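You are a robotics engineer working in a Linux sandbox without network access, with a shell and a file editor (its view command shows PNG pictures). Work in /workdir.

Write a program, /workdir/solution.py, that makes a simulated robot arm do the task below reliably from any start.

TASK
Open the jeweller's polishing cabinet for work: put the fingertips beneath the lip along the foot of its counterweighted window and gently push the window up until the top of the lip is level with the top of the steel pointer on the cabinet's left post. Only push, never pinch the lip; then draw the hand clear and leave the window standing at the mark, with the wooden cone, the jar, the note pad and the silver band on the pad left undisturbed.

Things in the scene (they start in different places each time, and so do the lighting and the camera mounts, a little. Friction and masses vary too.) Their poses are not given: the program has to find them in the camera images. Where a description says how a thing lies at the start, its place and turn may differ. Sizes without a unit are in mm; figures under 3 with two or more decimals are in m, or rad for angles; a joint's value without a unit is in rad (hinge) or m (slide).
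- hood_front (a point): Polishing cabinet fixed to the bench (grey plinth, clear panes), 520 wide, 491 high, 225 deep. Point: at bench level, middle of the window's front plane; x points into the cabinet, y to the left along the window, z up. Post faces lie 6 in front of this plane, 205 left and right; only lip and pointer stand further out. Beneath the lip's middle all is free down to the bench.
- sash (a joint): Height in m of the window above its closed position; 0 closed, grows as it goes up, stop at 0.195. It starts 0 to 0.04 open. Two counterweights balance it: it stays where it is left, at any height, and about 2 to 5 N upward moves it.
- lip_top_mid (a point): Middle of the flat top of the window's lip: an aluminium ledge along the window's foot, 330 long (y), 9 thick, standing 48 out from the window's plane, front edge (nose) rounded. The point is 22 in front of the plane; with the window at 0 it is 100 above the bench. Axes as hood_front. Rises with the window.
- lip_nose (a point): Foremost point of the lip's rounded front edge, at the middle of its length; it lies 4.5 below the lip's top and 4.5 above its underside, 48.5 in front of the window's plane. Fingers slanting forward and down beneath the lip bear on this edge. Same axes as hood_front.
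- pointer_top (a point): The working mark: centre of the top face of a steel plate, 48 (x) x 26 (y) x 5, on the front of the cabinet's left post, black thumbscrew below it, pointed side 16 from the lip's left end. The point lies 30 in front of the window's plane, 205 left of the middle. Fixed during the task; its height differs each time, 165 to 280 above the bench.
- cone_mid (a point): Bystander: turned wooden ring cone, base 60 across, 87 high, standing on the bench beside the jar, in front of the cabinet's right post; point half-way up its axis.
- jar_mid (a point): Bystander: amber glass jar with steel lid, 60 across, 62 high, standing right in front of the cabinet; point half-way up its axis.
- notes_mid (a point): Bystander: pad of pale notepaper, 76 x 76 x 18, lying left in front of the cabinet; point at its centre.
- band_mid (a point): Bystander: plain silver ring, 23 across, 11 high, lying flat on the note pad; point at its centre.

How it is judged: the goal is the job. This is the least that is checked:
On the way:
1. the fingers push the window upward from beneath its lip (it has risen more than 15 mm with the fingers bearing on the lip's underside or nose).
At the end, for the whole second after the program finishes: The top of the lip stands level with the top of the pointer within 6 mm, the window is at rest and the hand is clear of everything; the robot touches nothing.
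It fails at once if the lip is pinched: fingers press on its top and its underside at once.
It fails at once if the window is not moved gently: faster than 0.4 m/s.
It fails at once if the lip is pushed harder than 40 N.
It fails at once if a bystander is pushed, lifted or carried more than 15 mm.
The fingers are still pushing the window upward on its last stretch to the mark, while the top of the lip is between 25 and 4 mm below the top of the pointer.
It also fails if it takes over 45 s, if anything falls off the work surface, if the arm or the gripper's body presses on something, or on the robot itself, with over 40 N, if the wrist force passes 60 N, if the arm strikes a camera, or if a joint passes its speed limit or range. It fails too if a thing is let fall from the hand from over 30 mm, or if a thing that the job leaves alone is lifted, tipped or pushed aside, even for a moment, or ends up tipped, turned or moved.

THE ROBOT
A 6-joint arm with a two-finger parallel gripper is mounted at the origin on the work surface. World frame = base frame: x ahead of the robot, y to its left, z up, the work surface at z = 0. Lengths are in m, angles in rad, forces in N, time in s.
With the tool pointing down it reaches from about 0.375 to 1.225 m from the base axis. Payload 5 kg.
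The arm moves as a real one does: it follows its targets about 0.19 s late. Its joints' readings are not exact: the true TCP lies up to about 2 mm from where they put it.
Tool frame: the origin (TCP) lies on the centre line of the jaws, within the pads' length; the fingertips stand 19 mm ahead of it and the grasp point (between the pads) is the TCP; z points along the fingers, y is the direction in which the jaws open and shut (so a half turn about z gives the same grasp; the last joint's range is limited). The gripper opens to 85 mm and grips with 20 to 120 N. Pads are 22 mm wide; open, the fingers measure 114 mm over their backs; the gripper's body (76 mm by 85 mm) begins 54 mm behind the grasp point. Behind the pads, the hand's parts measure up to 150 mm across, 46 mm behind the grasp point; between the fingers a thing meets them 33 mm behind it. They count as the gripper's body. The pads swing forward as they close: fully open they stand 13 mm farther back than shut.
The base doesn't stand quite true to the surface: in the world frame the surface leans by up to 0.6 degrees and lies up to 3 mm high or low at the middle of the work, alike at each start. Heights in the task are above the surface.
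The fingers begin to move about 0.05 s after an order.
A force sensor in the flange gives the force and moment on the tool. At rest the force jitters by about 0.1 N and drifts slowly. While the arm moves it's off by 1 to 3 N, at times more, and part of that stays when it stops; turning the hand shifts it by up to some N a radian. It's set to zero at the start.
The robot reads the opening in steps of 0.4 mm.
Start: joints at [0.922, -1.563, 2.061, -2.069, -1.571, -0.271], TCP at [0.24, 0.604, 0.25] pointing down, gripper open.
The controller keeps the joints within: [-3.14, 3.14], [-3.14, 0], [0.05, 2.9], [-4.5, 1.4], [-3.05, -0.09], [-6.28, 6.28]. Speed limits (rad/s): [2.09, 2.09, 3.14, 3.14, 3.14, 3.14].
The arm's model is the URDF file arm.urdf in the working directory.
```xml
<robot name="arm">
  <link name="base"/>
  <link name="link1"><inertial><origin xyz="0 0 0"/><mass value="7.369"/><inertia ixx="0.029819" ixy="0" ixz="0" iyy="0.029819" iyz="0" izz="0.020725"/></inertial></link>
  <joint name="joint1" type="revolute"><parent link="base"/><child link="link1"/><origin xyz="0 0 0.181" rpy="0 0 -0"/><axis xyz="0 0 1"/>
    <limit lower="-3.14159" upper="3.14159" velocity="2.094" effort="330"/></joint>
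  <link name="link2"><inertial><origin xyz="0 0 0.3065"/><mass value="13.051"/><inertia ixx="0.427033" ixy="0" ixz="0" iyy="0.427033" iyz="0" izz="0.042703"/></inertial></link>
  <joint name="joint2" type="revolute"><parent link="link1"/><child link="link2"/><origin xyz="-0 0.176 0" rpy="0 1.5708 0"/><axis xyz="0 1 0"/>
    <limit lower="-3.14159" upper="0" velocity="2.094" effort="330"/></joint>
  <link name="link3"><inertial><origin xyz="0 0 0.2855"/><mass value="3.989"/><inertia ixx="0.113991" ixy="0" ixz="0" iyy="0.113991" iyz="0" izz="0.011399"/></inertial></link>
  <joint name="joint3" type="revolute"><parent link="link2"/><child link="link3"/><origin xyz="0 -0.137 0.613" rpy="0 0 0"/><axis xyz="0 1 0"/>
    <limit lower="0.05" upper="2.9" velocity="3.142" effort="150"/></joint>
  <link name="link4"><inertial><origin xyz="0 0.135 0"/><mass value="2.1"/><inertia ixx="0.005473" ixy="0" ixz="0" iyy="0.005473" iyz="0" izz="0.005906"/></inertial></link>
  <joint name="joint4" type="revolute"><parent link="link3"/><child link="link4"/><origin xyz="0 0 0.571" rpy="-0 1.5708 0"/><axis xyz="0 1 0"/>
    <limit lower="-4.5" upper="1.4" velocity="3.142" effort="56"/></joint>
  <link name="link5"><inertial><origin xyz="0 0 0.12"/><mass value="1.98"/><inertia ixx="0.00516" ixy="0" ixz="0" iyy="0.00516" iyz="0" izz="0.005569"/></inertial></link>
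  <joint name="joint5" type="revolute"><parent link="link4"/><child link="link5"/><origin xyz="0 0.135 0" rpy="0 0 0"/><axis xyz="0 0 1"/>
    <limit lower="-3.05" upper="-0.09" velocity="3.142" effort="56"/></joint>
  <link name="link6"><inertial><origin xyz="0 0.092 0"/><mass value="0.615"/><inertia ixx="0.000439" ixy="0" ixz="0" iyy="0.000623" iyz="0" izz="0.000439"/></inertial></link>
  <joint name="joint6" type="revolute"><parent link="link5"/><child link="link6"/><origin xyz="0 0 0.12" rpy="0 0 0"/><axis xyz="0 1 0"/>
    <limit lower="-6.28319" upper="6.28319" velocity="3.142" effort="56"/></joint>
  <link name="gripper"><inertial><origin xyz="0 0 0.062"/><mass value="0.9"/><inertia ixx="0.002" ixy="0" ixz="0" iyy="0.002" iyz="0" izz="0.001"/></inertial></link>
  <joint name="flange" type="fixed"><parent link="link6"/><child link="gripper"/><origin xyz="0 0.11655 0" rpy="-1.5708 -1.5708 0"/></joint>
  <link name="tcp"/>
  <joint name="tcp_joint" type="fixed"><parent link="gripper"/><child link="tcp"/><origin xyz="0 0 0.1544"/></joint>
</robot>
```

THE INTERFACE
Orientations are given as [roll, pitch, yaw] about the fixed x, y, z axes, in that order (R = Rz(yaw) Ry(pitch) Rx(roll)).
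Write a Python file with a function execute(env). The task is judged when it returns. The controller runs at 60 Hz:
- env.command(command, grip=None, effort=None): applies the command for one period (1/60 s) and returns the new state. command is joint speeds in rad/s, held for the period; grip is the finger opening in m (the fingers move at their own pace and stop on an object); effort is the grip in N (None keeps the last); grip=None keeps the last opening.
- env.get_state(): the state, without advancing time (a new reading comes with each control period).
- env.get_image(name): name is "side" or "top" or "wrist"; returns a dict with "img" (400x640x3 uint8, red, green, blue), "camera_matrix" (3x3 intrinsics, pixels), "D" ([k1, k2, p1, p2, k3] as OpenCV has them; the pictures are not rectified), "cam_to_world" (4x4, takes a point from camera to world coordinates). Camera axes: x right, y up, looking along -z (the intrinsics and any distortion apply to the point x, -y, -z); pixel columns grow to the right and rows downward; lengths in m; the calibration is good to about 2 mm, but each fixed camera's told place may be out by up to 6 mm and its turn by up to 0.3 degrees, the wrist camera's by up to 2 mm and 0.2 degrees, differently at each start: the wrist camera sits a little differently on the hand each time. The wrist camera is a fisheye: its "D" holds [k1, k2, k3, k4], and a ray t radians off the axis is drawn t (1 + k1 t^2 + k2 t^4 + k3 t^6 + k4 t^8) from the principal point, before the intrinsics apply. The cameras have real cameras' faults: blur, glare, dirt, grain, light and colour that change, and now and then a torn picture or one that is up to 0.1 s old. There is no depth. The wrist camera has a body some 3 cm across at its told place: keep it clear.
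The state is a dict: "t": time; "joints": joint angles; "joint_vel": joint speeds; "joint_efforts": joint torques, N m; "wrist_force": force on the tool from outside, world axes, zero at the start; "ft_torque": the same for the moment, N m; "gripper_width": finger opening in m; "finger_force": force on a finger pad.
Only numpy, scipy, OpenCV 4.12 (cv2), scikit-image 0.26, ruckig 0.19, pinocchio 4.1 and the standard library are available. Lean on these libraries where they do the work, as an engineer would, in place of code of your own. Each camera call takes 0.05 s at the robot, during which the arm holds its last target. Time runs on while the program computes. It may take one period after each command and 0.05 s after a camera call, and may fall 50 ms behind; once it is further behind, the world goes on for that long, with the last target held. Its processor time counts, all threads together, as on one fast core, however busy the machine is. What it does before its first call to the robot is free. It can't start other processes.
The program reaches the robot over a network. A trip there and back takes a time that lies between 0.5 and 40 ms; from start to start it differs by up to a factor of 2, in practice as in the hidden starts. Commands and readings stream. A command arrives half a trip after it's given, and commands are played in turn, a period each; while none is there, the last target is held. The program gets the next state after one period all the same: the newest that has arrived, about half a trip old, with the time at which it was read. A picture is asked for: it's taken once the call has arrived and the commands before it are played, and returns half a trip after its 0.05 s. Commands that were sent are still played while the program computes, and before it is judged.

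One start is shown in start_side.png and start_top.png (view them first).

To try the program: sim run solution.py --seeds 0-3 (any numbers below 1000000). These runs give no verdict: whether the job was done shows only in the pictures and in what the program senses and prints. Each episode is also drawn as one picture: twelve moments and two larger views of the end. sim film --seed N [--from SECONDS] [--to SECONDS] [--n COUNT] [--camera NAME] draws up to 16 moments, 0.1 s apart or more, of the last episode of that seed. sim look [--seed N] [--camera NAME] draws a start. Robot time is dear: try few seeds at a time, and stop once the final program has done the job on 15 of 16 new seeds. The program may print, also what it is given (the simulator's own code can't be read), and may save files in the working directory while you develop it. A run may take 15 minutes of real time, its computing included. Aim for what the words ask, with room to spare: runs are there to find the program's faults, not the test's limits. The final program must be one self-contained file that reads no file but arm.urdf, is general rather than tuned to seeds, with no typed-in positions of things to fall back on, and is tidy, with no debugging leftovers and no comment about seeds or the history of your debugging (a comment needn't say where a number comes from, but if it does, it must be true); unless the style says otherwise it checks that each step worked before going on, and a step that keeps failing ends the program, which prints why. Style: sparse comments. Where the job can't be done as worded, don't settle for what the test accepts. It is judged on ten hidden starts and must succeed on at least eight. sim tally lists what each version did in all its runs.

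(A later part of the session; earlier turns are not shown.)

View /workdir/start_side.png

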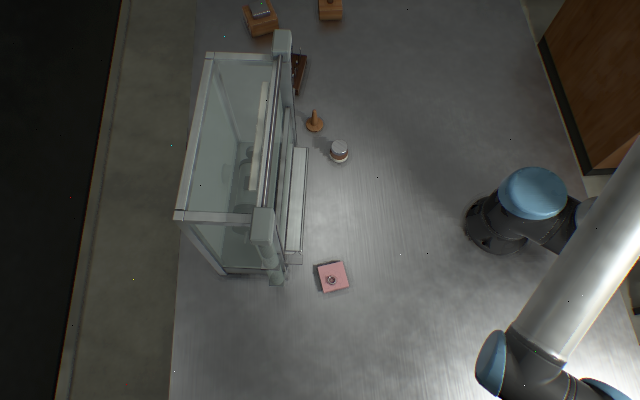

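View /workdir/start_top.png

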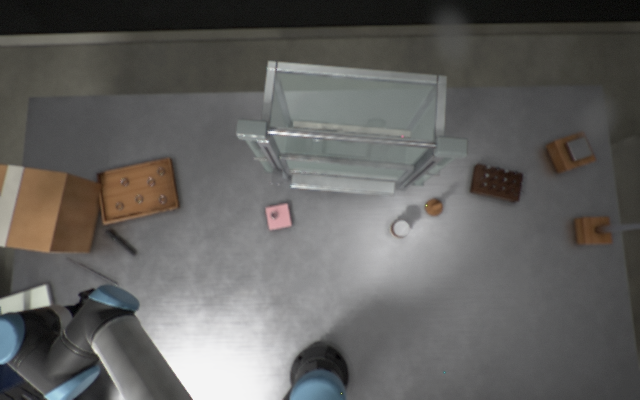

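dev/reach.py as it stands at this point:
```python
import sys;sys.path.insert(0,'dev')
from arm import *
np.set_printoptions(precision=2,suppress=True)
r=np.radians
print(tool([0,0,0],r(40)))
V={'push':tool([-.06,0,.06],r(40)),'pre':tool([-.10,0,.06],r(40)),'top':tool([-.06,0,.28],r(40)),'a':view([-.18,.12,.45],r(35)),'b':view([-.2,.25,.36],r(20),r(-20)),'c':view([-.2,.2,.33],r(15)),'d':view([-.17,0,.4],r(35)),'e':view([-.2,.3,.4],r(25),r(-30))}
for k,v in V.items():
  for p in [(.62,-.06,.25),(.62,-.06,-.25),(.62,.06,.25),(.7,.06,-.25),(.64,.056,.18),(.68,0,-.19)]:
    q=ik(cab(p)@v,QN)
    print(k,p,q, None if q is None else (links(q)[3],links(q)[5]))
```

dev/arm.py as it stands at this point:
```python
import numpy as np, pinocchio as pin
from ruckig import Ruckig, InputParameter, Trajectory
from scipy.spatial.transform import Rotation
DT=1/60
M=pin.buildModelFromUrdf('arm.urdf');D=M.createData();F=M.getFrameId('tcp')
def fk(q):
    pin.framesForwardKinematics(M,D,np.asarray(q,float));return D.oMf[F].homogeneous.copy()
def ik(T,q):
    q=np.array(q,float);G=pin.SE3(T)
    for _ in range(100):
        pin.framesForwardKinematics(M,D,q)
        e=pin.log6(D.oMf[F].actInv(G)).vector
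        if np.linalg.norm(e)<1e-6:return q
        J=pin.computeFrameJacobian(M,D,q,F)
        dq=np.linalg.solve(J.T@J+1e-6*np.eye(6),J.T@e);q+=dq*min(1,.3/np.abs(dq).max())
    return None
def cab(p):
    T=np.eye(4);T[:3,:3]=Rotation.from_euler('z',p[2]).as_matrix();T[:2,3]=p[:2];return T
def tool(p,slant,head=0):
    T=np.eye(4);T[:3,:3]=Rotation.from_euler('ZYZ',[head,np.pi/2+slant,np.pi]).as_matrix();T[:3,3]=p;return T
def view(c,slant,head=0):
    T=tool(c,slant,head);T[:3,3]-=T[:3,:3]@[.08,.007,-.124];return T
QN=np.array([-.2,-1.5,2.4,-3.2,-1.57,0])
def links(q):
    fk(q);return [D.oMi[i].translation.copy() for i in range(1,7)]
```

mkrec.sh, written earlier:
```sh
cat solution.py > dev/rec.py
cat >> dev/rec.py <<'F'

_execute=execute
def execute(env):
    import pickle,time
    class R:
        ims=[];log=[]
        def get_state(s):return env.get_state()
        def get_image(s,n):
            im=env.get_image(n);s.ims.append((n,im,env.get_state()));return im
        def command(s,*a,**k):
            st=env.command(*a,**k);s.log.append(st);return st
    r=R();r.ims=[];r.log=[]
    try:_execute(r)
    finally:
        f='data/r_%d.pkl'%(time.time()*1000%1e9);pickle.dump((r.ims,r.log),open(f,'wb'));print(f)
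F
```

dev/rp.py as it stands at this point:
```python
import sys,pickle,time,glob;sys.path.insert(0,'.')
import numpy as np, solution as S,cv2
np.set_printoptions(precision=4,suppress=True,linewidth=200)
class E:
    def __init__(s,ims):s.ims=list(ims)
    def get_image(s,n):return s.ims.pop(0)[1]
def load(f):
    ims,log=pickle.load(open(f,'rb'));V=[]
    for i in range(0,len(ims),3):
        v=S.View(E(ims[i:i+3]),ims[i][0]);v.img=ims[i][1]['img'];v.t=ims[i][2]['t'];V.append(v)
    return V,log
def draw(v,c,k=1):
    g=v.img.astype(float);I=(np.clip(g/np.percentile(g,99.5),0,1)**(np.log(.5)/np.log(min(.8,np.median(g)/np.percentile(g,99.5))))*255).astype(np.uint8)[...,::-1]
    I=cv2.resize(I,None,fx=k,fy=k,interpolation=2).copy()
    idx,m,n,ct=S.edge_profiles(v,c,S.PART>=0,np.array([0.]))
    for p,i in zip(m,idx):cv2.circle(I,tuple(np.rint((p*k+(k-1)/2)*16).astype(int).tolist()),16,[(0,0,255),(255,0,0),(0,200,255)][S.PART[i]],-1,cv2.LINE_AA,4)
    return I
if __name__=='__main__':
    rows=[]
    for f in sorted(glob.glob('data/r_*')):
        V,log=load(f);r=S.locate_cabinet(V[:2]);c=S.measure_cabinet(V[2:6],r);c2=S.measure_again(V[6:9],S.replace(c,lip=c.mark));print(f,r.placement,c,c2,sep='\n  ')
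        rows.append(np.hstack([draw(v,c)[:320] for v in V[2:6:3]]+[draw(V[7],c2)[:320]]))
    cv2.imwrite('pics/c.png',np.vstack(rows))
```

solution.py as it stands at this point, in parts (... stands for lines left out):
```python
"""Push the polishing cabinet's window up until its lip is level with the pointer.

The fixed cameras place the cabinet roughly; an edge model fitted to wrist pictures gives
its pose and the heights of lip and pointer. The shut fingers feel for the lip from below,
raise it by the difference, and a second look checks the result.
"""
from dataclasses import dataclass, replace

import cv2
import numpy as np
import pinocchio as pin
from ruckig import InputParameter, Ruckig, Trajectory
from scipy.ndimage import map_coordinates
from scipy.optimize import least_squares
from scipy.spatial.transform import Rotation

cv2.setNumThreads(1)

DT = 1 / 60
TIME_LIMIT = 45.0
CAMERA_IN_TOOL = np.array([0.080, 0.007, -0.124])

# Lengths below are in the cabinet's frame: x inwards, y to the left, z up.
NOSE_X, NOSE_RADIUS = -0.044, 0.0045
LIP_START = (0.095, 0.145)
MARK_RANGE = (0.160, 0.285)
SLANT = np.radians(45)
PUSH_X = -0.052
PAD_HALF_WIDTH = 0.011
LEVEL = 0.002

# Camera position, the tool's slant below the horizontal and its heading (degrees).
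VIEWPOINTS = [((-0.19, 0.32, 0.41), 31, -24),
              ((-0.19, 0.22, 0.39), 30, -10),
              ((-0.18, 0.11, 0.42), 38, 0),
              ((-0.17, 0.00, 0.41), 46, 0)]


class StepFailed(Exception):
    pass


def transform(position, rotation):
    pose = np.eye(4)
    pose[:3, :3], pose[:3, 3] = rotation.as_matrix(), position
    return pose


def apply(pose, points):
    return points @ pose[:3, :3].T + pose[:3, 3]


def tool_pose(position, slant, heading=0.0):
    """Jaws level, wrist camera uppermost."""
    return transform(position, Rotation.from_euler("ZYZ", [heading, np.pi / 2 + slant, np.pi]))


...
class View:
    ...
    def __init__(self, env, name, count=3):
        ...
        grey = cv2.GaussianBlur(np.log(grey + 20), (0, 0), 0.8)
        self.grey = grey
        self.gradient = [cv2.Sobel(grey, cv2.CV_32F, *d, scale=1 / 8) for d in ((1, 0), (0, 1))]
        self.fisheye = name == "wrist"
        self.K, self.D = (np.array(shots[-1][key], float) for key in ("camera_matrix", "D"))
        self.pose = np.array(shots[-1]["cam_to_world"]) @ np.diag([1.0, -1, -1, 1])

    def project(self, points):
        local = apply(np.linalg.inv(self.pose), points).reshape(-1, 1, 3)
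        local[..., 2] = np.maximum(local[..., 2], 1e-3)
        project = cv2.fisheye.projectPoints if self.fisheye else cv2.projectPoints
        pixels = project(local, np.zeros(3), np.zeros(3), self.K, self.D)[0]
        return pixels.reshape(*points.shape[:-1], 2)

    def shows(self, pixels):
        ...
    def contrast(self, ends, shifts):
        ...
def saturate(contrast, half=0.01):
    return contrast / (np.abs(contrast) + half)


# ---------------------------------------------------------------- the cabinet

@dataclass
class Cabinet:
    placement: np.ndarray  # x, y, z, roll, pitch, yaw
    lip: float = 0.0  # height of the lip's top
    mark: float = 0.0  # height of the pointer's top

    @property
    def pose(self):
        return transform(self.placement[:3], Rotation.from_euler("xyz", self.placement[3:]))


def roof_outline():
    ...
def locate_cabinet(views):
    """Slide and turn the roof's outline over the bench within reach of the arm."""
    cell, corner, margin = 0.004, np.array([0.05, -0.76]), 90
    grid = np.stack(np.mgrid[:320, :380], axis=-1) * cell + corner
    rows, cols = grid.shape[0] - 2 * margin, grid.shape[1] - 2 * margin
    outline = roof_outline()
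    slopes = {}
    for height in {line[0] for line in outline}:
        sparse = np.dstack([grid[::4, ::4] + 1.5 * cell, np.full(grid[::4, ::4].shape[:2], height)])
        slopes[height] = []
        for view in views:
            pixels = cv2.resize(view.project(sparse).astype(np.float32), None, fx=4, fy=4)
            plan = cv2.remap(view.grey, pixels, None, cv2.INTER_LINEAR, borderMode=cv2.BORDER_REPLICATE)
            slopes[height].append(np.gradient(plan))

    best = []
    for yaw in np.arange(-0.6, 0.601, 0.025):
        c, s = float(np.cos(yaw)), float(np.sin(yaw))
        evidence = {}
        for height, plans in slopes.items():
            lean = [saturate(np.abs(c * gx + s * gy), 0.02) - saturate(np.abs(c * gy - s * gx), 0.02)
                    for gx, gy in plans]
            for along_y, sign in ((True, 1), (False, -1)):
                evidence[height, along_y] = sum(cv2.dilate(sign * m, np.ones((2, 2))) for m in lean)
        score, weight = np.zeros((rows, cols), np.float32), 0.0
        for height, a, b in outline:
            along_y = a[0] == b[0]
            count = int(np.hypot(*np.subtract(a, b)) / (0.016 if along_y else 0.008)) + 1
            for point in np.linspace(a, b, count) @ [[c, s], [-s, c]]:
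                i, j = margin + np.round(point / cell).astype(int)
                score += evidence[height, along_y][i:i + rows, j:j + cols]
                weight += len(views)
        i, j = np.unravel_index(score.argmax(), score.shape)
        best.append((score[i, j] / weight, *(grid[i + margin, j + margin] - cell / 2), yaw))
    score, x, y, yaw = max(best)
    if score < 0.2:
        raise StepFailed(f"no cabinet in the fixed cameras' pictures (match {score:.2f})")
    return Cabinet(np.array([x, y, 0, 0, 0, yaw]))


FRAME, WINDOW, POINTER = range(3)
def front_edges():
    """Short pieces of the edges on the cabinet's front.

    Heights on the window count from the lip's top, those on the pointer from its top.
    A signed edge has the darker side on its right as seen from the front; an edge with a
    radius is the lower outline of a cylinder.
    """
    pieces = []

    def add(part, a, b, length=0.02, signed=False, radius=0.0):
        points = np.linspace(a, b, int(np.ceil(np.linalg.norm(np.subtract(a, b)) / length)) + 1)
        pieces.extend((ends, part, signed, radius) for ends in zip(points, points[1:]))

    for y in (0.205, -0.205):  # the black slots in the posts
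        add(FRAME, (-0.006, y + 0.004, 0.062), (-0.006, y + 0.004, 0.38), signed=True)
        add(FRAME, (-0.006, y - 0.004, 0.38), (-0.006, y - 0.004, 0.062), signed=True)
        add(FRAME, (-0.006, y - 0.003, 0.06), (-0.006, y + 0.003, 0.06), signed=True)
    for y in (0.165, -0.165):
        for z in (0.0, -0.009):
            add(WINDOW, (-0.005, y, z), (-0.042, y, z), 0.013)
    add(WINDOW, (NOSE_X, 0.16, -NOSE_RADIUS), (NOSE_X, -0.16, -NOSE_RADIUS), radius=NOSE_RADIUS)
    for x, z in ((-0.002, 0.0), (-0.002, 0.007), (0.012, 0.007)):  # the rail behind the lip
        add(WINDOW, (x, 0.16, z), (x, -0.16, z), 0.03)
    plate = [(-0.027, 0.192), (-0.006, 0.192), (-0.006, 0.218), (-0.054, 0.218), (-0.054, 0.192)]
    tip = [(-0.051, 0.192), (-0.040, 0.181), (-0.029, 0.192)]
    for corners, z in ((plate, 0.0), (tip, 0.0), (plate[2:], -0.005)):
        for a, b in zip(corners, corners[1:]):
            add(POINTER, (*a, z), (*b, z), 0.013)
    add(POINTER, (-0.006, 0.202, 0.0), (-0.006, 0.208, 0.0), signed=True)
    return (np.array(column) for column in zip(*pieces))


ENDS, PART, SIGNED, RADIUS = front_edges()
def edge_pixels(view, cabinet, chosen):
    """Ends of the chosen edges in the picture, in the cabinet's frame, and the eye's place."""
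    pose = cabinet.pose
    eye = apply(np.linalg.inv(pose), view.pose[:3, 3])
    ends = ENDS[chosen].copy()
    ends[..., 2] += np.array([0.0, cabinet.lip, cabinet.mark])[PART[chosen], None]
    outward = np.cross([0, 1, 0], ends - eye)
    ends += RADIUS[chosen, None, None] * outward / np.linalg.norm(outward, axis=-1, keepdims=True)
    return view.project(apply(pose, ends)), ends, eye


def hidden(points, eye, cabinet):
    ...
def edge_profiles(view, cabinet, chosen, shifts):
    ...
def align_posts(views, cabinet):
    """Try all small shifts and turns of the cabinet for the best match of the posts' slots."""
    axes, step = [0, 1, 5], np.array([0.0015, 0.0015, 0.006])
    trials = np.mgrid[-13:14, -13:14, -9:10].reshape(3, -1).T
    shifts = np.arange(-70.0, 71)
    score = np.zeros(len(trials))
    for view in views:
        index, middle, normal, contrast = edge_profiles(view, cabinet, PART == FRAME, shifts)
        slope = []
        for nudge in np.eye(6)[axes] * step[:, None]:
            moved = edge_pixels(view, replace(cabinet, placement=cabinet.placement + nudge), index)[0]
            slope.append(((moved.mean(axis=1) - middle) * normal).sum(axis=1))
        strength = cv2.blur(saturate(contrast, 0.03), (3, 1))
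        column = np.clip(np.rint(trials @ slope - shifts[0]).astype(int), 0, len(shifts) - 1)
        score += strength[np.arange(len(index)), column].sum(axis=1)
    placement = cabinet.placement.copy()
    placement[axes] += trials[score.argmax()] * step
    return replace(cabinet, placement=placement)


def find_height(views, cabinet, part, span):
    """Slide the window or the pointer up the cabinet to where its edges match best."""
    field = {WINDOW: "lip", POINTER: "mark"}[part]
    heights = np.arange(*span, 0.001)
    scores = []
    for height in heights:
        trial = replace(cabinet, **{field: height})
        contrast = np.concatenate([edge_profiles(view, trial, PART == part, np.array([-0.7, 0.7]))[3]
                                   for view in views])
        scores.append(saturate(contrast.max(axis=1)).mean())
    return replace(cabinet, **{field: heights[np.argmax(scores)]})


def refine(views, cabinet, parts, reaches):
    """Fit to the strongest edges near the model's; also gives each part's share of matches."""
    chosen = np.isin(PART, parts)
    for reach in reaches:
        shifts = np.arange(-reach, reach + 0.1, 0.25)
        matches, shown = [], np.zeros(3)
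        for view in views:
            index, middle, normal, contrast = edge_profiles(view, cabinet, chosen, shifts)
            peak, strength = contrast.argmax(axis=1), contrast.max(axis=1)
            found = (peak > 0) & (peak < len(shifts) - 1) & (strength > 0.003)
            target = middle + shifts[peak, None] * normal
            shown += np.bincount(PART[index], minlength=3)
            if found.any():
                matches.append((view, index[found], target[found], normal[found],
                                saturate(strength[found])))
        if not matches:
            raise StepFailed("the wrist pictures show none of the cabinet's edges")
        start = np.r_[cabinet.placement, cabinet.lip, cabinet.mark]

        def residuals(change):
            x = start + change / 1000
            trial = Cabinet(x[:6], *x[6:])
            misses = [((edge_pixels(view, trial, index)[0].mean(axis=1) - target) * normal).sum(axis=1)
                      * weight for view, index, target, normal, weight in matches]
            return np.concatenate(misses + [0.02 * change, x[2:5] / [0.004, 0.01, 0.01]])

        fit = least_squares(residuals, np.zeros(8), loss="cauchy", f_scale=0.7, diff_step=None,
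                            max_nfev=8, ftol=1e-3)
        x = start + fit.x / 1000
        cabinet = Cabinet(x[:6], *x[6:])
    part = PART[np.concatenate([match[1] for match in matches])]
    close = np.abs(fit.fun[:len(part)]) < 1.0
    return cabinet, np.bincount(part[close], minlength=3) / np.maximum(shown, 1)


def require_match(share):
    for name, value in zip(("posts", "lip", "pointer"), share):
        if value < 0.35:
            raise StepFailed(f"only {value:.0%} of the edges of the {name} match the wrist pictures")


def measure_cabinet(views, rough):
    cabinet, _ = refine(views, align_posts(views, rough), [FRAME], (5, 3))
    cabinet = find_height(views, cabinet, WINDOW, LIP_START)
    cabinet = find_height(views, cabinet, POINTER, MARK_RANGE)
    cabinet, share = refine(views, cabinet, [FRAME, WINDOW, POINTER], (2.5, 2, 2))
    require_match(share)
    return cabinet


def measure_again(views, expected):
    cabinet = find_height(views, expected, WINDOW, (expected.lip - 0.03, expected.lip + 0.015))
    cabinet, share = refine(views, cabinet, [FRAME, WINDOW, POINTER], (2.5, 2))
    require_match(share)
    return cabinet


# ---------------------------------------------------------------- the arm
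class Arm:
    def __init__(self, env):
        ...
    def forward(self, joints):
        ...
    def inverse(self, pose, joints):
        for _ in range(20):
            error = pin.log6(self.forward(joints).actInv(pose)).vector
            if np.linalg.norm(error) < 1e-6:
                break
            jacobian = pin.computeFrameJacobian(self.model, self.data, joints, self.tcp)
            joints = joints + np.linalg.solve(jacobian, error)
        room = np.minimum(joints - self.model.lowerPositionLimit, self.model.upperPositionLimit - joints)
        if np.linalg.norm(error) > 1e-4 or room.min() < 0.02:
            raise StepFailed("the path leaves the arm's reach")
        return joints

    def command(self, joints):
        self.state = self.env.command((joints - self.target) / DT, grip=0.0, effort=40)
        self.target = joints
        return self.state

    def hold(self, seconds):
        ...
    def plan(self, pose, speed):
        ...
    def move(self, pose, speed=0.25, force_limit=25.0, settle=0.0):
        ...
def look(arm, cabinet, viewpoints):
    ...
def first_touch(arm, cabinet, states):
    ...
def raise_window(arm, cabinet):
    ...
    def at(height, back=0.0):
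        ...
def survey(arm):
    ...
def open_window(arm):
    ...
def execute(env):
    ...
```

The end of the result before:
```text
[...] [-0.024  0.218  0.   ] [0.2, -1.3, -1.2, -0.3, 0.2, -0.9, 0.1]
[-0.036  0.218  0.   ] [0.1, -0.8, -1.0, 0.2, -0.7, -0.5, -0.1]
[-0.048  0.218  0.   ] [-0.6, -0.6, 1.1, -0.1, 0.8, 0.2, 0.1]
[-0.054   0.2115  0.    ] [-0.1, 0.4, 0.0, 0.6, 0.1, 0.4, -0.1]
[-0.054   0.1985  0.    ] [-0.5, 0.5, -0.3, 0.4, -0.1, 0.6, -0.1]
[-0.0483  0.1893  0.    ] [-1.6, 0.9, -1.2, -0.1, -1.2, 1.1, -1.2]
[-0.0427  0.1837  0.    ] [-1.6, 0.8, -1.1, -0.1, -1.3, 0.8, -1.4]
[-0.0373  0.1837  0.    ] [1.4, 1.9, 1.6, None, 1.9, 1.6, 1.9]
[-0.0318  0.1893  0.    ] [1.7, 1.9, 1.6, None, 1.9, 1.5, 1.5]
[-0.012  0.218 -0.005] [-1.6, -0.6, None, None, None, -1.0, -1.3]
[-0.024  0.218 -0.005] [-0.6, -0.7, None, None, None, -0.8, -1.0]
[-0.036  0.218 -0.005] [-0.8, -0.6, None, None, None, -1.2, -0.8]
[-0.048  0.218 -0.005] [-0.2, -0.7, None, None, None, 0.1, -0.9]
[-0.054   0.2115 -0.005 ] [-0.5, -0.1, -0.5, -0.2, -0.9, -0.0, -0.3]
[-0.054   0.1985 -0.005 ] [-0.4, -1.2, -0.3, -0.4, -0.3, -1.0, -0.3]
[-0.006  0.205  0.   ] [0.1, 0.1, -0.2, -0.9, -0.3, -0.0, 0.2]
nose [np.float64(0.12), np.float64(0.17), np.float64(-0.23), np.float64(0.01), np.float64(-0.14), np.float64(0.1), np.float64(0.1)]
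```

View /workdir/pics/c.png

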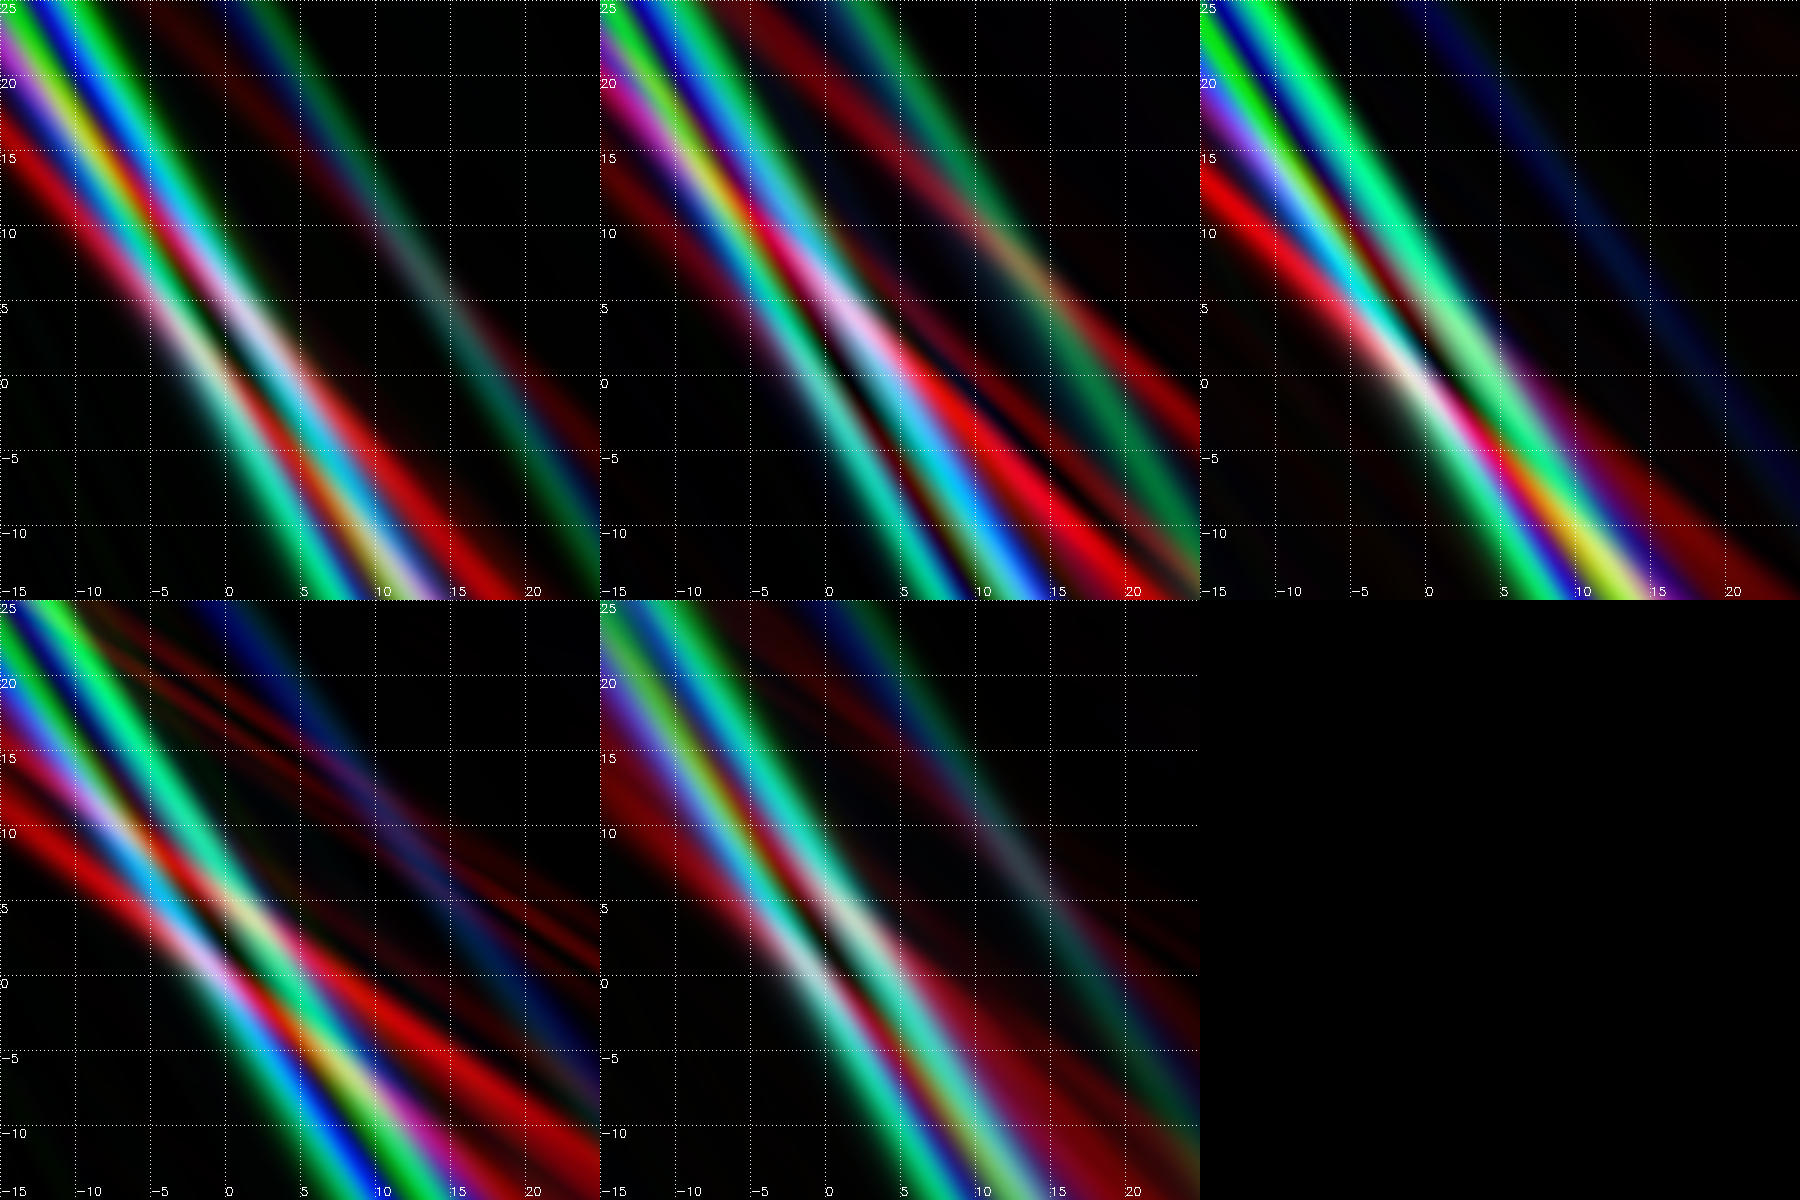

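```bash
cd /workdir; python - <<'E'
s=open('solution.py').read()
def rep(a,b):
    global s
    assert s.count(a)==1,a
    s=s.replace(a,b)
rep("((-0.002, 0.0), (-0.002, 0.007), (0.012, 0.007))","((0.0, 0.0), (0.0, 0.006), (0.014, 0.006))")
rep("plate = [(-0.027, 0.192)","plate = [(-0.025, 0.192)")
rep("[(-0.051, 0.192), (-0.040, 0.181), (-0.029, 0.192)]","[(-0.049, 0.192), (-0.038, 0.181), (-0.027, 0.192)]")
rep("LIP_START = (0.095, 0.145)\nMARK_RANGE = (0.160, 0.285)","LIP_START = (0.092, 0.148)\nMARK_RANGE = (0.157, 0.288)")
rep("LEVEL = 0.002\n","LEVEL = 0.0025\n")
rep("TIME_LIMIT = 45.0\n","TIME_LIMIT = 45.0\nSTROKE_TIME = 16.0\nELBOW_FOLD = 2.76  # beyond this the wrist comes close to the shoulder\n")
rep("""        fit = least_squares(residuals, np.zeros(8), loss="cauchy", f_scale=0.7, diff_step=None,
                            max_nfev=8, ftol=1e-3)""","""        fit = least_squares(residuals, np.zeros(8), loss="cauchy", f_scale=0.7, max_nfev=12, ftol=1e-4)""")
rep("""def measure_again(views, expected):
    cabinet = find_height(views, expected, WINDOW, (expected.lip - 0.03, expected.lip + 0.015))
""","""def measure_again(views, before):
    cabinet = find_height(views, before, WINDOW, (before.lip - 0.005, before.mark + 0.02))
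""")
rep("""        for _ in range(20):
            error""","""        for _ in range(40):
            error""")
rep("""            joints = joints + np.linalg.solve(jacobian, error)
""","""            step = np.linalg.solve(jacobian, error)
            joints = joints + step / max(1.0, np.abs(step).max() / 0.2)
""")
rep("""    def command(self, joints):""","""    def has_room(self, pose):
        try:
            return self.inverse(pin.SE3(pose), self.target)[2] < ELBOW_FOLD
        except StepFailed:
            return False

    def command(self, joints):""")
a=s.index("def look(");s=s[:a]+'''def viewing_pose(arm, cabinet, position, slant, heading):
    """The viewpoint's tool pose, made higher and steeper where the arm is cramped."""
    for step in range(10):
        pose = tool_pose(np.add(position, (0, 0, 0.01 * step)), *np.radians([slant + 1.5 * step, heading]))
        pose[:3, 3] -= pose[:3, :3] @ CAMERA_IN_TOOL
        if arm.has_room(cabinet.pose @ pose):
            return cabinet.pose @ pose
    raise StepFailed("the arm has no room to look at the cabinet")


def look(arm, cabinet, viewpoints):
    views = []
    for viewpoint in viewpoints:
        arm.move(viewing_pose(arm, cabinet, *viewpoint), settle=0.5)
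        views.append(View(arm.env, "wrist"))
    return views


def survey(arm):
    for attempts_left in (1, 0):
        try:
            rough = locate_cabinet([View(arm.env, name) for name in ("top", "side")])
            return measure_cabinet(look(arm, rough, VIEWPOINTS), rough)
        except StepFailed as failure:
            if not attempts_left:
                raise
            print(f"Looking again: {failure}")


def tcp_heights(arm, cabinet, states):
    positions = np.array([arm.forward(state["joints"]).translation for state in states])
    return apply(np.linalg.inv(cabinet.pose), positions)[:, 2]


def first_touch(cabinet, states):
    """Index of the state at which the lip's load steps onto the hand, or None."""
    load = np.array([state["wrist_force"] for state in states]) @ cabinet.pose[:3, :3] @ [-0.3, 0, -0.95]
    splits = np.arange(10, len(load) - 10)
    steps = np.array([load[i:].mean() - load[:i].mean() for i in splits])
    best = np.argmax(steps * np.sqrt(splits * (len(load) - splits)))
    return splits[best] if steps[best] > 1.0 else None


def stroke(arm, cabinet, drop):
    """Push the lip to the mark and draw back.

    `drop` is how far the TCP is expected below the lip's top when the fingers bear on the
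    nose. Gives the drop as felt, or None if the lip was not felt.
    """
    def at(height, back=0.0):
        return cabinet.pose @ tool_pose((PUSH_X - back, 0.0, height + back * np.tan(SLANT)), SLANT)

    if arm.state["gripper_width"] > 0.004:
        raise StepFailed("the fingers did not shut")
    beneath = cabinet.lip - drop - 0.012
    arm.move(at(beneath, back=0.045), settle=0.1)
    arm.move(at(beneath), 0.06, force_limit=10, settle=0.3)

    height = min(cabinet.lip + 0.008, cabinet.mark) - drop
    states = arm.move(at(height), 0.012, force_limit=15, settle=0.4)
    touch, felt_drop = first_touch(cabinet, states), None
    if touch is not None:
        heights = tcp_heights(arm, cabinet, states)
        felt_drop, sag = cabinet.lip - heights[touch], height - heights[-1]
        height = cabinet.mark - felt_drop + sag
        arm.move(at(height), 0.05, force_limit=15, settle=0.5)

    arm.move(at(height - 0.010, back=0.003), 0.04, force_limit=15)
    arm.move(at(height - 0.010, back=0.05), 0.12, force_limit=15)
    return felt_drop


def open_window(arm):
    cabinet = survey(arm)
    print(f"Lip at {cabinet.lip * 1000:.1f} mm, mark at {cabinet.mark * 1000:.1f} mm")
    drop = NOSE_RADIUS + (NOSE_RADIUS + PAD_HALF_WIDTH) / np.cos(SLANT) + (PUSH_X - NOSE_X) * np.tan(SLANT)
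    while arm.state["t"] < TIME_LIMIT - STROKE_TIME:
        felt_drop = stroke(arm, cabinet, drop)
        if felt_drop is None:
            print("The fingers did not feel the lip")
        else:
            drop = felt_drop
        cabinet = measure_again(look(arm, cabinet, VIEWPOINTS[2::-1]), cabinet)
        error = cabinet.lip - cabinet.mark
        print(f"The lip stands {error * 1000:+.1f} mm from the mark")
        if abs(error) <= LEVEL:
            return
        if error > 0:
            raise StepFailed("the window stands above the mark")
    raise StepFailed("the window stands below the mark and there is no time for another stroke")


def execute(env):
    arm = Arm(env)
    try:
        open_window(arm)
    except StepFailed as failure:
        print(f"Stopped: {failure}")
    arm.hold(0.3)
'''
open('solution.py','w').write(s)
E
sed -i 's/S.replace(c,lip=c.mark)/c/' dev/rp.py dev/bundle.py
cat > dev/margin.py <<'E'
import sys;sys.path.insert(0,'dev')
from rp import *
from scipy.signal import find_peaks
src=open('solution.py').read()
src=src.replace("    score, x, y, yaw = max(best)\n","    score, x, y, yaw = max(best);print('  coarse %.2f / %.2f'%(score,max(b[0] for b in best if abs(b[3]-yaw)>.1)),end=' ')\n")
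src=src.replace("    return replace(cabinet, **{field: heights[np.argmax(scores)]})","    sc=np.array(scores);i=sc.argmax();o=np.where(abs(heights-heights[i])>.0035,sc,0);print('|',field,'%.2f/%.2f@%+d'%(sc[i],o.max(),o.argmax()-i),end=' ')\n    return replace(cabinet, **{field: heights[np.argmax(scores)]})")
src=src.replace("def require_match(share):\n","def require_match(share):\n    print(share.round(2),end=' ')\n")
exec(src,S.__dict__)
class Env:
    def get_state(s):return {'joints':np.zeros(6)}
arm=S.Arm(Env())
for f in sorted(glob.glob('data/r_*'))[int(sys.argv[1]):]:
    V,log=load(f);print(f);r=S.locate_cabinet(V[:2]);c=S.measure_cabinet(V[2:6],r);c2=S.measure_again(V[6:9],c)
    L=[s for s in log if V[5].t<s['t']<V[6].t];P=S.apply(np.linalg.inv(c.pose),np.array([arm.forward(s['joints']).translation for s in L]))
    near=np.flatnonzero(P[:,0]>S.PUSH_X-.003);zmin=P[near,2].min();k=[i for i in near if zmin+.002<P[i,2]<zmin+.019 and i<near[np.argmax(P[near,2])] and i>near[np.argmin(P[near,2])]]
    t=S.first_touch(c,[L[i] for i in k]);F=np.array([L[i]['wrist_force'][2] for i in k])
    top=P[near,2].max()
    print('\n  pose',(c.placement*1e3).round(1),'rough err',((r.placement-c.placement)*1e3)[[0,1,5]].round(),'lip %.1f mark %.1f err %.1f'%(c.lip*1e3,c.mark*1e3,(c2.lip-c2.mark)*1e3),'drop %.1f step %.1f mech err %.1f'%((c.lip-P[k[t],2])*1e3,F[:t].mean()-F[t:].mean(),(c.lip+top-P[k[t],2]-c.mark)*1e3))
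E
OMP_NUM_THREADS=1 python dev/margin.py 0;OMP_NUM_THREADS=1 python dev/bundle.py | grep -E "data|0.18"
cat > dev/reach.py <<'E'
import sys;sys.path.insert(0,'.')
import numpy as np, solution as S
np.set_printoptions(precision=2,suppress=True,linewidth=200)
class Env:
    def get_state(s):return {'joints':s.q,'wrist_force':np.zeros(3),'gripper_width':0,'t':0}
    def command(s,v,**k):s.n+=1;s.q=s.q+v/60;s.Q.append(s.q);s.v=max(s.v,abs(v).max());return s.get_state()
S.View=lambda *a:None;S.first_touch=lambda c,s:70
for x in(.62,.64,.71):
 for y in(-.13,0,.13):
  for yaw in(-.25,.25):
    e=Env();e.q=np.array([0.922, -1.563, 2.061, -2.069, -1.571, -0.271]);e.n=0;e.Q=[];e.v=0;a=e.arm=S.Arm(e);c=S.Cabinet(np.array([x,y,0,0,0,yaw]),.1,.28);msg=''
    try:S.look(a,c,S.VIEWPOINTS);S.stroke(a,c,.018);S.look(a,c,S.VIEWPOINTS[2::-1]);n=e.n;c.lip=.277;S.stroke(a,c,.018);S.look(a,c,S.VIEWPOINTS[2::-1])
    except S.StepFailed as f:msg=f
    print(x,y,yaw,round(n/60,1),round((e.n-n)/60,1),round(e.v,2),np.min(e.Q,0).round(2),np.max(e.Q,0).round(2),msg)
E
python dev/reach.py
```

```text
data/r_218661443.pkl
  coarse 0.51 / 0.34 | lip 0.85/0.83@-4 | mark 0.81/0.67@-4 [1.   0.82 0.73] | lip 0.86/0.72@+4 [1.   0.95 0.79] 
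  pose [ 677.5  -89.1    1.2  -13.4    6.4 -164.4] rough err [ 10.  11. -11.] lip 107.6 mark 183.3 err -2.9 drop 15.4 step 4.2 mech err -2.2
data/r_218663032.pkl
  coarse 0.53 / 0.38 | lip 0.89/0.87@+4 | mark 0.85/0.74@+4 [1.   0.87 0.67] | lip 0.82/0.70@-79 [0.96 0.84 0.63] 
  pose [681.9  24.3   3.3 -10.5   5.2 -84.2] rough err [  2.  10. -16.] lip 97.4 mark 208.6 err -2.9 drop 19.3 step 3.7 mech err -2.3
data/r_218673972.pkl
  coarse 0.55 / 0.38 | lip 0.88/0.81@+4 | mark 0.82/0.69@-4 [0.95 0.87 0.69] | lip 0.79/0.69@-64 [1.   0.91 0.58] 
  pose [ 676.3 -110.4   -0.   -11.2   12.4   34.6] rough err [ 8.  0. 15.] lip 129.3 mark 219.7 err -3.3 drop 17.7 step 2.9 mech err -1.9
data/r_218676184.pkl
  coarse 0.51 / 0.37 | lip 0.88/0.82@+4 | mark 0.76/0.62@-4 [0.99 0.87 0.58] | lip 0.80/0.71@+6 [0.98 0.84 0.71] 
  pose [ 662.9   24.4   -0.   -11.3    8.5 -163.7] rough err [  1.   6. -11.] lip 133.4 mark 255.8 err -3.3 drop 18.8 step 3.3 mech err -1.8
data/r_218661443.pkl [ 678.3  -88.     1.8  -11.     4.4 -165.9  182.8  107.4  180.1   -0.4   -0.3   -0.1    0.3   -0.9    1.9] err -2.7 0.23
data/r_218663032.pkl [680.8  25.6   3.1 -10.    5.3 -85.1 208.4  97.6 205.5  -0.4   1.2  -0.8  -0.   -1.1   0.1] err -2.9 0.26
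data/r_218673972.pkl [ 679.  -110.4    4.4   -8.4    5.3   31.7  215.4  124.4  212.5    0.1   -0.4    1.1    4.     0.4    5.5] err -2.9 0.34
data/r_218676184.pkl [ 663.9   25.2    1.5   -7.8    4.4 -166.5  253.9  131.2  251.     0.2   -0.2    0.2    0.4   -1.7    4.8] err -2.9 0.24
[-0.0462  0.1893  0.    ] [-0.2, -0.6, 0.3, 0.5, 0.2, -0.6, 0.4]
[-0.0407  0.1837  0.    ] [-0.2, -0.5, 0.2, 0.7, 0.1, -0.2, 0.3]
[-0.0353  0.1837  0.    ] [0.4, 0.7, -0.1, 1.2, 0.1, 0.5, 0.9]
[-0.0297  0.1893  0.    ] [0.5, 0.4, 0.3, 0.8, 0.4, 0.6, 0.6]
0.62 -0.13 -0.25 23.3 12.5 1.31 [-0.74 -2.1   2.06 -3.83 -2.4  -0.37] [ 0.92 -1.19  2.79 -2.07 -1.24  0.72] 
0.62 -0.13 0.25 23.9 12.9 1.46 [-1.1  -2.6   2.06 -3.33 -1.78 -1.27] [ 0.92 -1.31  2.77 -2.07 -0.71  0.08] 
0.62 0 -0.25 23.2 12.5 1.37 [-0.32 -2.03  2.06 -3.88 -2.52 -0.27] [ 0.92 -1.18  2.78 -2.07 -1.52  1.  ] 
0.62 0 0.25 22.9 12.6 1.6 [-0.85 -2.33  2.06 -3.61 -2.12 -0.95] [ 0.92 -1.26  2.8  -2.07 -0.9   0.38] 
0.62 0.13 -0.25 23.2 12.5 1.58 [ 0.04 -1.87  2.06 -3.79 -2.58 -0.27] [ 0.92 -1.17  2.68 -2.07 -1.57  1.28] 
0.62 0.13 0.25 22.9 12.5 1.36 [-0.43 -2.13  2.06 -3.79 -2.33 -0.52] [ 0.92 -1.2   2.79 -2.07 -1.12  0.61] 
0.64 -0.13 -0.25 23.4 12.5 1.19 [-0.69 -2.02  2.06 -3.8  -2.39 -0.33] [ 0.92 -1.18  2.75 -2.07 -1.27  0.7 ] 
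0.64 -0.13 0.25 23.6 12.8 1.38 [-1.05 -2.44  2.06 -3.35 -1.77 -1.2 ] [ 0.92 -1.28  2.78 -2.07 -0.73  0.08] 
0.64 0 -0.25 23.2 12.5 1.33 [-0.3  -1.97  2.06 -3.84 -2.51 -0.27] [ 0.92 -1.17  2.74 -2.07 -1.54  0.98] 
0.64 0 0.25 22.9 12.5 1.55 [-0.79 -2.22  2.06 -3.6  -2.1  -0.89] [ 0.92 -1.24  2.76 -2.07 -0.93  0.36] 
0.64 0.13 -0.25 23.2 12.5 1.55 [ 0.04 -1.83  2.04 -3.76 -2.58 -0.27] [ 0.92 -1.16  2.65 -2.07 -1.57  1.24] 
0.64 0.13 0.25 22.9 12.5 1.23 [-0.4  -2.05  2.06 -3.76 -2.31 -0.5 ] [ 0.92 -1.19  2.75 -2.07 -1.14  0.58] 
0.71 -0.13 -0.25 23.6 12.5 0.99 [-0.56 -1.81  2.06 -3.72 -2.36 -0.27] [ 0.92 -1.14  2.62 -2.07 -1.36  0.65] 
0.71 -0.13 0.25 23.4 12.5 1.49 [-0.89 -1.94  2.06 -3.56 -1.75 -1.  ] [ 0.92 -1.2   2.76 -2.07 -0.82  0.08] 
0.71 0 -0.25 23.2 12.5 1.2 [-0.25 -1.78  2.06 -3.74 -2.48 -0.27] [ 0.92 -1.14  2.61 -2.07 -1.57  0.89] 
0.71 0 0.25 22.9 12.5 1.35 [-0.64 -1.9   2.06 -3.69 -2.03 -0.73] [ 0.92 -1.19  2.71 -2.07 -1.    0.3 ] 
0.71 0.13 -0.25 23.2 12.5 1.42 [ 0.03 -1.7   1.96 -3.68 -2.56 -0.27] [ 0.92 -1.13  2.53 -2.07 -1.57  1.13] 
0.71 0.13 0.25 22.9 12.5 1.07 [-0.32 -1.83  2.06 -3.67 -2.24 -0.43] [ 0.92 -1.16  2.62 -2.07 -1.19  0.5 ]
```

```bash
cd /workdir; python - <<'E'
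s=open('solution.py').read()
def rep(a,b):
    global s
    assert s.count(a)==1,a
    s=s.replace(a,b)
rep("""    def project(self, points):
        local = apply(np.linalg.inv(self.pose), points).reshape(-1, 1, 3)
""","""    def project(self, points, camera_pose):
        local = apply(np.linalg.inv(camera_pose), points).reshape(-1, 1, 3)
""")
rep("view.project(sparse)","view.project(sparse, view.pose)")
rep("from dataclasses import dataclass, replace","from dataclasses import dataclass, field, replace")
rep("""    mark: float = 0.0  # height of the pointer's top
""","""    mark: float = 0.0  # height of the pointer's top
    mount: np.ndarray = field(default_factory=lambda: np.zeros(6))  # error in the wrist camera's told pose
""")
rep("""        return transform(self.placement[:3], Rotation.from_euler("xyz", self.placement[3:]))
""","""        return rigid(self.placement)

    def nudged(self, change):
        return Cabinet(self.placement + change[:6], self.lip + change[6], self.mark + change[7],
                       self.mount + change[8:])
""")
rep("""def transform(position, rotation):
    pose = np.eye(4)
    pose[:3, :3], pose[:3, 3] = rotation.as_matrix(), position
    return pose
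""","""def rigid(xyz_rpy):
    return pin.SE3(pin.rpy.rpyToMatrix(xyz_rpy[3:]), xyz_rpy[:3]).homogeneous
""")
rep("""    return transform(position, Rotation.from_euler("ZYZ", [heading, np.pi / 2 + slant, np.pi]))""","""    return rigid(np.r_[position, np.pi, slant - np.pi / 2, heading])""")
rep("from scipy.spatial.transform import Rotation\n","")
rep("""    pose = cabinet.pose
    eye = apply(np.linalg.inv(pose), view.pose[:3, 3])
""","""    camera = np.linalg.inv(cabinet.pose) @ view.pose @ rigid(cabinet.mount)
    eye = camera[:3, 3]
""")
rep("view.project(apply(pose, ends)), ends, eye","view.project(ends, camera), ends, eye")
rep("""        for nudge in np.eye(6)[axes] * step[:, None]:
            moved = edge_pixels(view, replace(cabinet, placement=cabinet.placement + nudge), index)[0]
""","""        for nudge in nudges:
            moved = edge_pixels(view, cabinet.nudged(nudge), index)[0]
""")
rep("""    axes, step = [0, 1, 5], np.array([0.0015, 0.0015, 0.006])
    trials = np.mgrid[-13:14, -13:14, -9:10]""","""    nudges = np.eye(14)[[0, 1, 5]] * [[0.0015], [0.0015], [0.006]]
    trials = np.mgrid[-17:18, -17:18, -9:10]""")
rep("""    placement = cabinet.placement.copy()
    placement[axes] += trials[score.argmax()] * step
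    return replace(cabinet, placement=placement)
""","""    return cabinet.nudged(trials[score.argmax()] @ nudges)
""")
rep("""    field = {WINDOW: "lip", POINTER: "mark"}[part]""","""    name = {WINDOW: "lip", POINTER: "mark"}[part]""")
s=s.replace("**{field:","**{name:")
rep("saturate(contrast.max(axis=1)).mean()","saturate(contrast.max(axis=1), 0.025).mean()")
a=s.index("        start = np.r_[cabinet.placement");b=s.index("    part = PART[np.concatenate")
s=s[:a]+'''
        def residuals(change):
            trial = cabinet.nudged(change / 1000)
            misses = [((edge_pixels(view, trial, index)[0].mean(axis=1) - target) * normal).sum(axis=1)
                      * weight for view, index, target, normal, weight in matches]
            priors = [0.02 * change, trial.placement[2:5] / [0.004, 0.01, 0.01], trial.mount / 0.002]
            return np.concatenate(misses + priors)

        fit = least_squares(residuals, np.zeros(14), loss="cauchy", f_scale=0.7, max_nfev=12, ftol=1e-4)
        cabinet = cabinet.nudged(fit.x / 1000)
'''+s[b:]
open('solution.py','w').write(s)
m=open('dev/margin.py').read()
m=m.replace("{field:","{name:").replace("'|',field","'|',name").replace("o=np.where(abs(heights-heights[i])>.0035,sc,0)","o=np.where((abs(heights-heights[i])>.0025)&(sc>=np.roll(sc,1))&(sc>=np.roll(sc,-1)),sc,0)")
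open('dev/margin.py','w').write(m)
E
python -c "
import solution as S,numpy as np;print(S.tool_pose((0,0,0),.7,.2).round(3))
import sys;sys.path.insert(0,'dev');import arm;print(arm.tool((0,0,0),.7,.2).round(3))"
time OMP_NUM_THREADS=1 python dev/margin.py 0
```

```text
[[ 0.631  0.199  0.75   0.   ]
 [ 0.128 -0.98   0.152  0.   ]
 [ 0.765  0.    -0.644  0.   ]
 [ 0.     0.     0.     1.   ]]
[[ 0.631  0.199  0.75   0.   ]
 [ 0.128 -0.98   0.152  0.   ]
 [ 0.765  0.    -0.644  0.   ]
 [ 0.     0.     0.     1.   ]]
data/r_218661443.pkl
  coarse 0.51 / 0.34 | lip 0.72/0.44@+26 | mark 0.66/0.29@+45 [0.99 0.84 0.74] | lip 0.73/0.55@-79 [1.   0.95 0.79] 
  pose [ 678.6  -88.2    1.7  -11.     4.6 -165.2] rough err [  9.  10. -10.] lip 107.1 mark 183.1 err -2.9 drop 15.4 step 4.2 mech err -2.4
data/r_218663032.pkl
  coarse 0.53 / 0.38 | lip 0.78/0.53@+25 | mark 0.73/0.46@-43 [1.   0.9  0.67] | lip 0.67/0.54@-78 [1.   0.83 0.64] 
  pose [681.4  25.6   3.2  -9.2   4.9 -84.6] rough err [  3.   8. -15.] lip 97.7 mark 208.6 err -2.7 drop 19.5 step 3.7 mech err -2.0
data/r_218673972.pkl
  coarse 0.55 / 0.38 | lip 0.76/0.44@+21 | mark 0.68/0.45@-56 [1.   0.87 0.75] | lip 0.63/0.53@-64 [0.98 0.89 0.66] 
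  pose [ 679.  -109.3    2.7   -5.6    5.8   30. ] rough err [ 5. -1. 20.] lip 123.8 mark 214.5 err -3.3 drop 14.6 step 2.9 mech err -2.2
data/r_218676184.pkl
  coarse 0.51 / 0.37 | lip 0.76/0.44@-17 | mark 0.60/0.43@-92 [1.   0.89 0.73] | lip 0.66/0.53@+5 [0.98 0.82 0.81] 
  pose [ 664.2   25.8   -0.    -5.7    5.1 -166.2] rough err [-0.  4. -9.] lip 133.2 mark 255.4 err -3.2 drop 18.4 step 3.3 mech err -1.6

real	0m5.216s
user	0m5.074s
sys	0m0.132s
```

```bash
cd /workdir; sh dev/mkrec.sh; cp dev/rec.py dev/touch.py; cat >> dev/touch.py <<'E'

_ma=measure_again;_ow=open_window;LAST=[]
def measure_again(v,b):
    LAST.append(_ma(v,b));return LAST[-1]
def open_window(arm):
    _ow(arm);c=LAST[-1];H=[]
    for y in(.205,.14):
        at=lambda h:c.pose@tool_pose((-.042,y,c.mark+.0212+h),SLANT)
        arm.move(at(.04));arm.move(at(.008),.08,10,.3);S=[];f0=arm.state['wrist_force'][2]
        for q in arm.plan(at(-.008),.005):
            S.append(arm.command(q))
            if len(S)>8 and np.mean([s['wrist_force'][2] for s in S[-4:]])-f0>2.2:break
        S+=arm.hold(.25)
        F=np.array([s['wrist_force'][2] for s in S])-f0;h=tcp_heights(arm,c,S);i=len(F)-1
        while i>0 and F[i]>1.5:i-=1
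        H.append(h[i]-.0212-c.mark);print('touch y',y,round(H[-1]*1e3,2),'F',F[-1].round(1))
        arm.move(at(.04),.1,40)
    print('TOUCH lip - pointer: %.1f mm'%((H[1]-H[0])*1e3))
E
sim run dev/touch.py --seeds 6-8
```

```text
seed 6: ran (38.48 s, 1.01 s of it while the program computed)
  peaks (forces smoothed over 0.04 s; joint_speed as a share of its limit): {'wrist_N': 19.93, 'joint_speed': 0.41}
  printed:
    Lip at 123.8 mm, mark at 239.3 mm
    The lip stands -1.6 mm from the mark
    touch y 0.205 -2.14 F 13.8
    touch y 0.14 -3.47 F 2.4
    TOUCH lip - pointer: -1.3 mm
    data/r_218963194.pkl
seed 7: ran (35.41 s, 0.92 s of it while the program computed)
  peaks (forces smoothed over 0.04 s; joint_speed as a share of its limit): {'wrist_N': 22.92, 'joint_speed': 0.38}
  printed:
    Lip at 131.1 mm, mark at 164.8 mm
    The lip stands -0.5 mm from the mark
    touch y 0.205 0.37 F 15.8
    touch y 0.14 -0.47 F 3.0
    TOUCH lip - pointer: -0.8 mm
    data/r_218961040.pkl
seed 8: ran (37.06 s, 1.03 s of it while the program computed)
  peaks (forces smoothed over 0.04 s; joint_speed as a share of its limit): {'wrist_N': 22.93, 'joint_speed': 0.48}
  printed:
    Lip at 99.8 mm, mark at 211.3 mm
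    The lip stands -1.0 mm from the mark
    touch y 0.205 0.23 F 16.5
    touch y 0.14 -0.69 F 4.2
    TOUCH lip - pointer: -0.9 mm
    data/r_218961869.pkl
seed 6 drawn, picture: /workdir/pics/film_11_6.png
seed 7 drawn, picture: /workdir/pics/film_11_7.png
seed 8 drawn, picture: /workdir/pics/film_11_8.png
3 run
```

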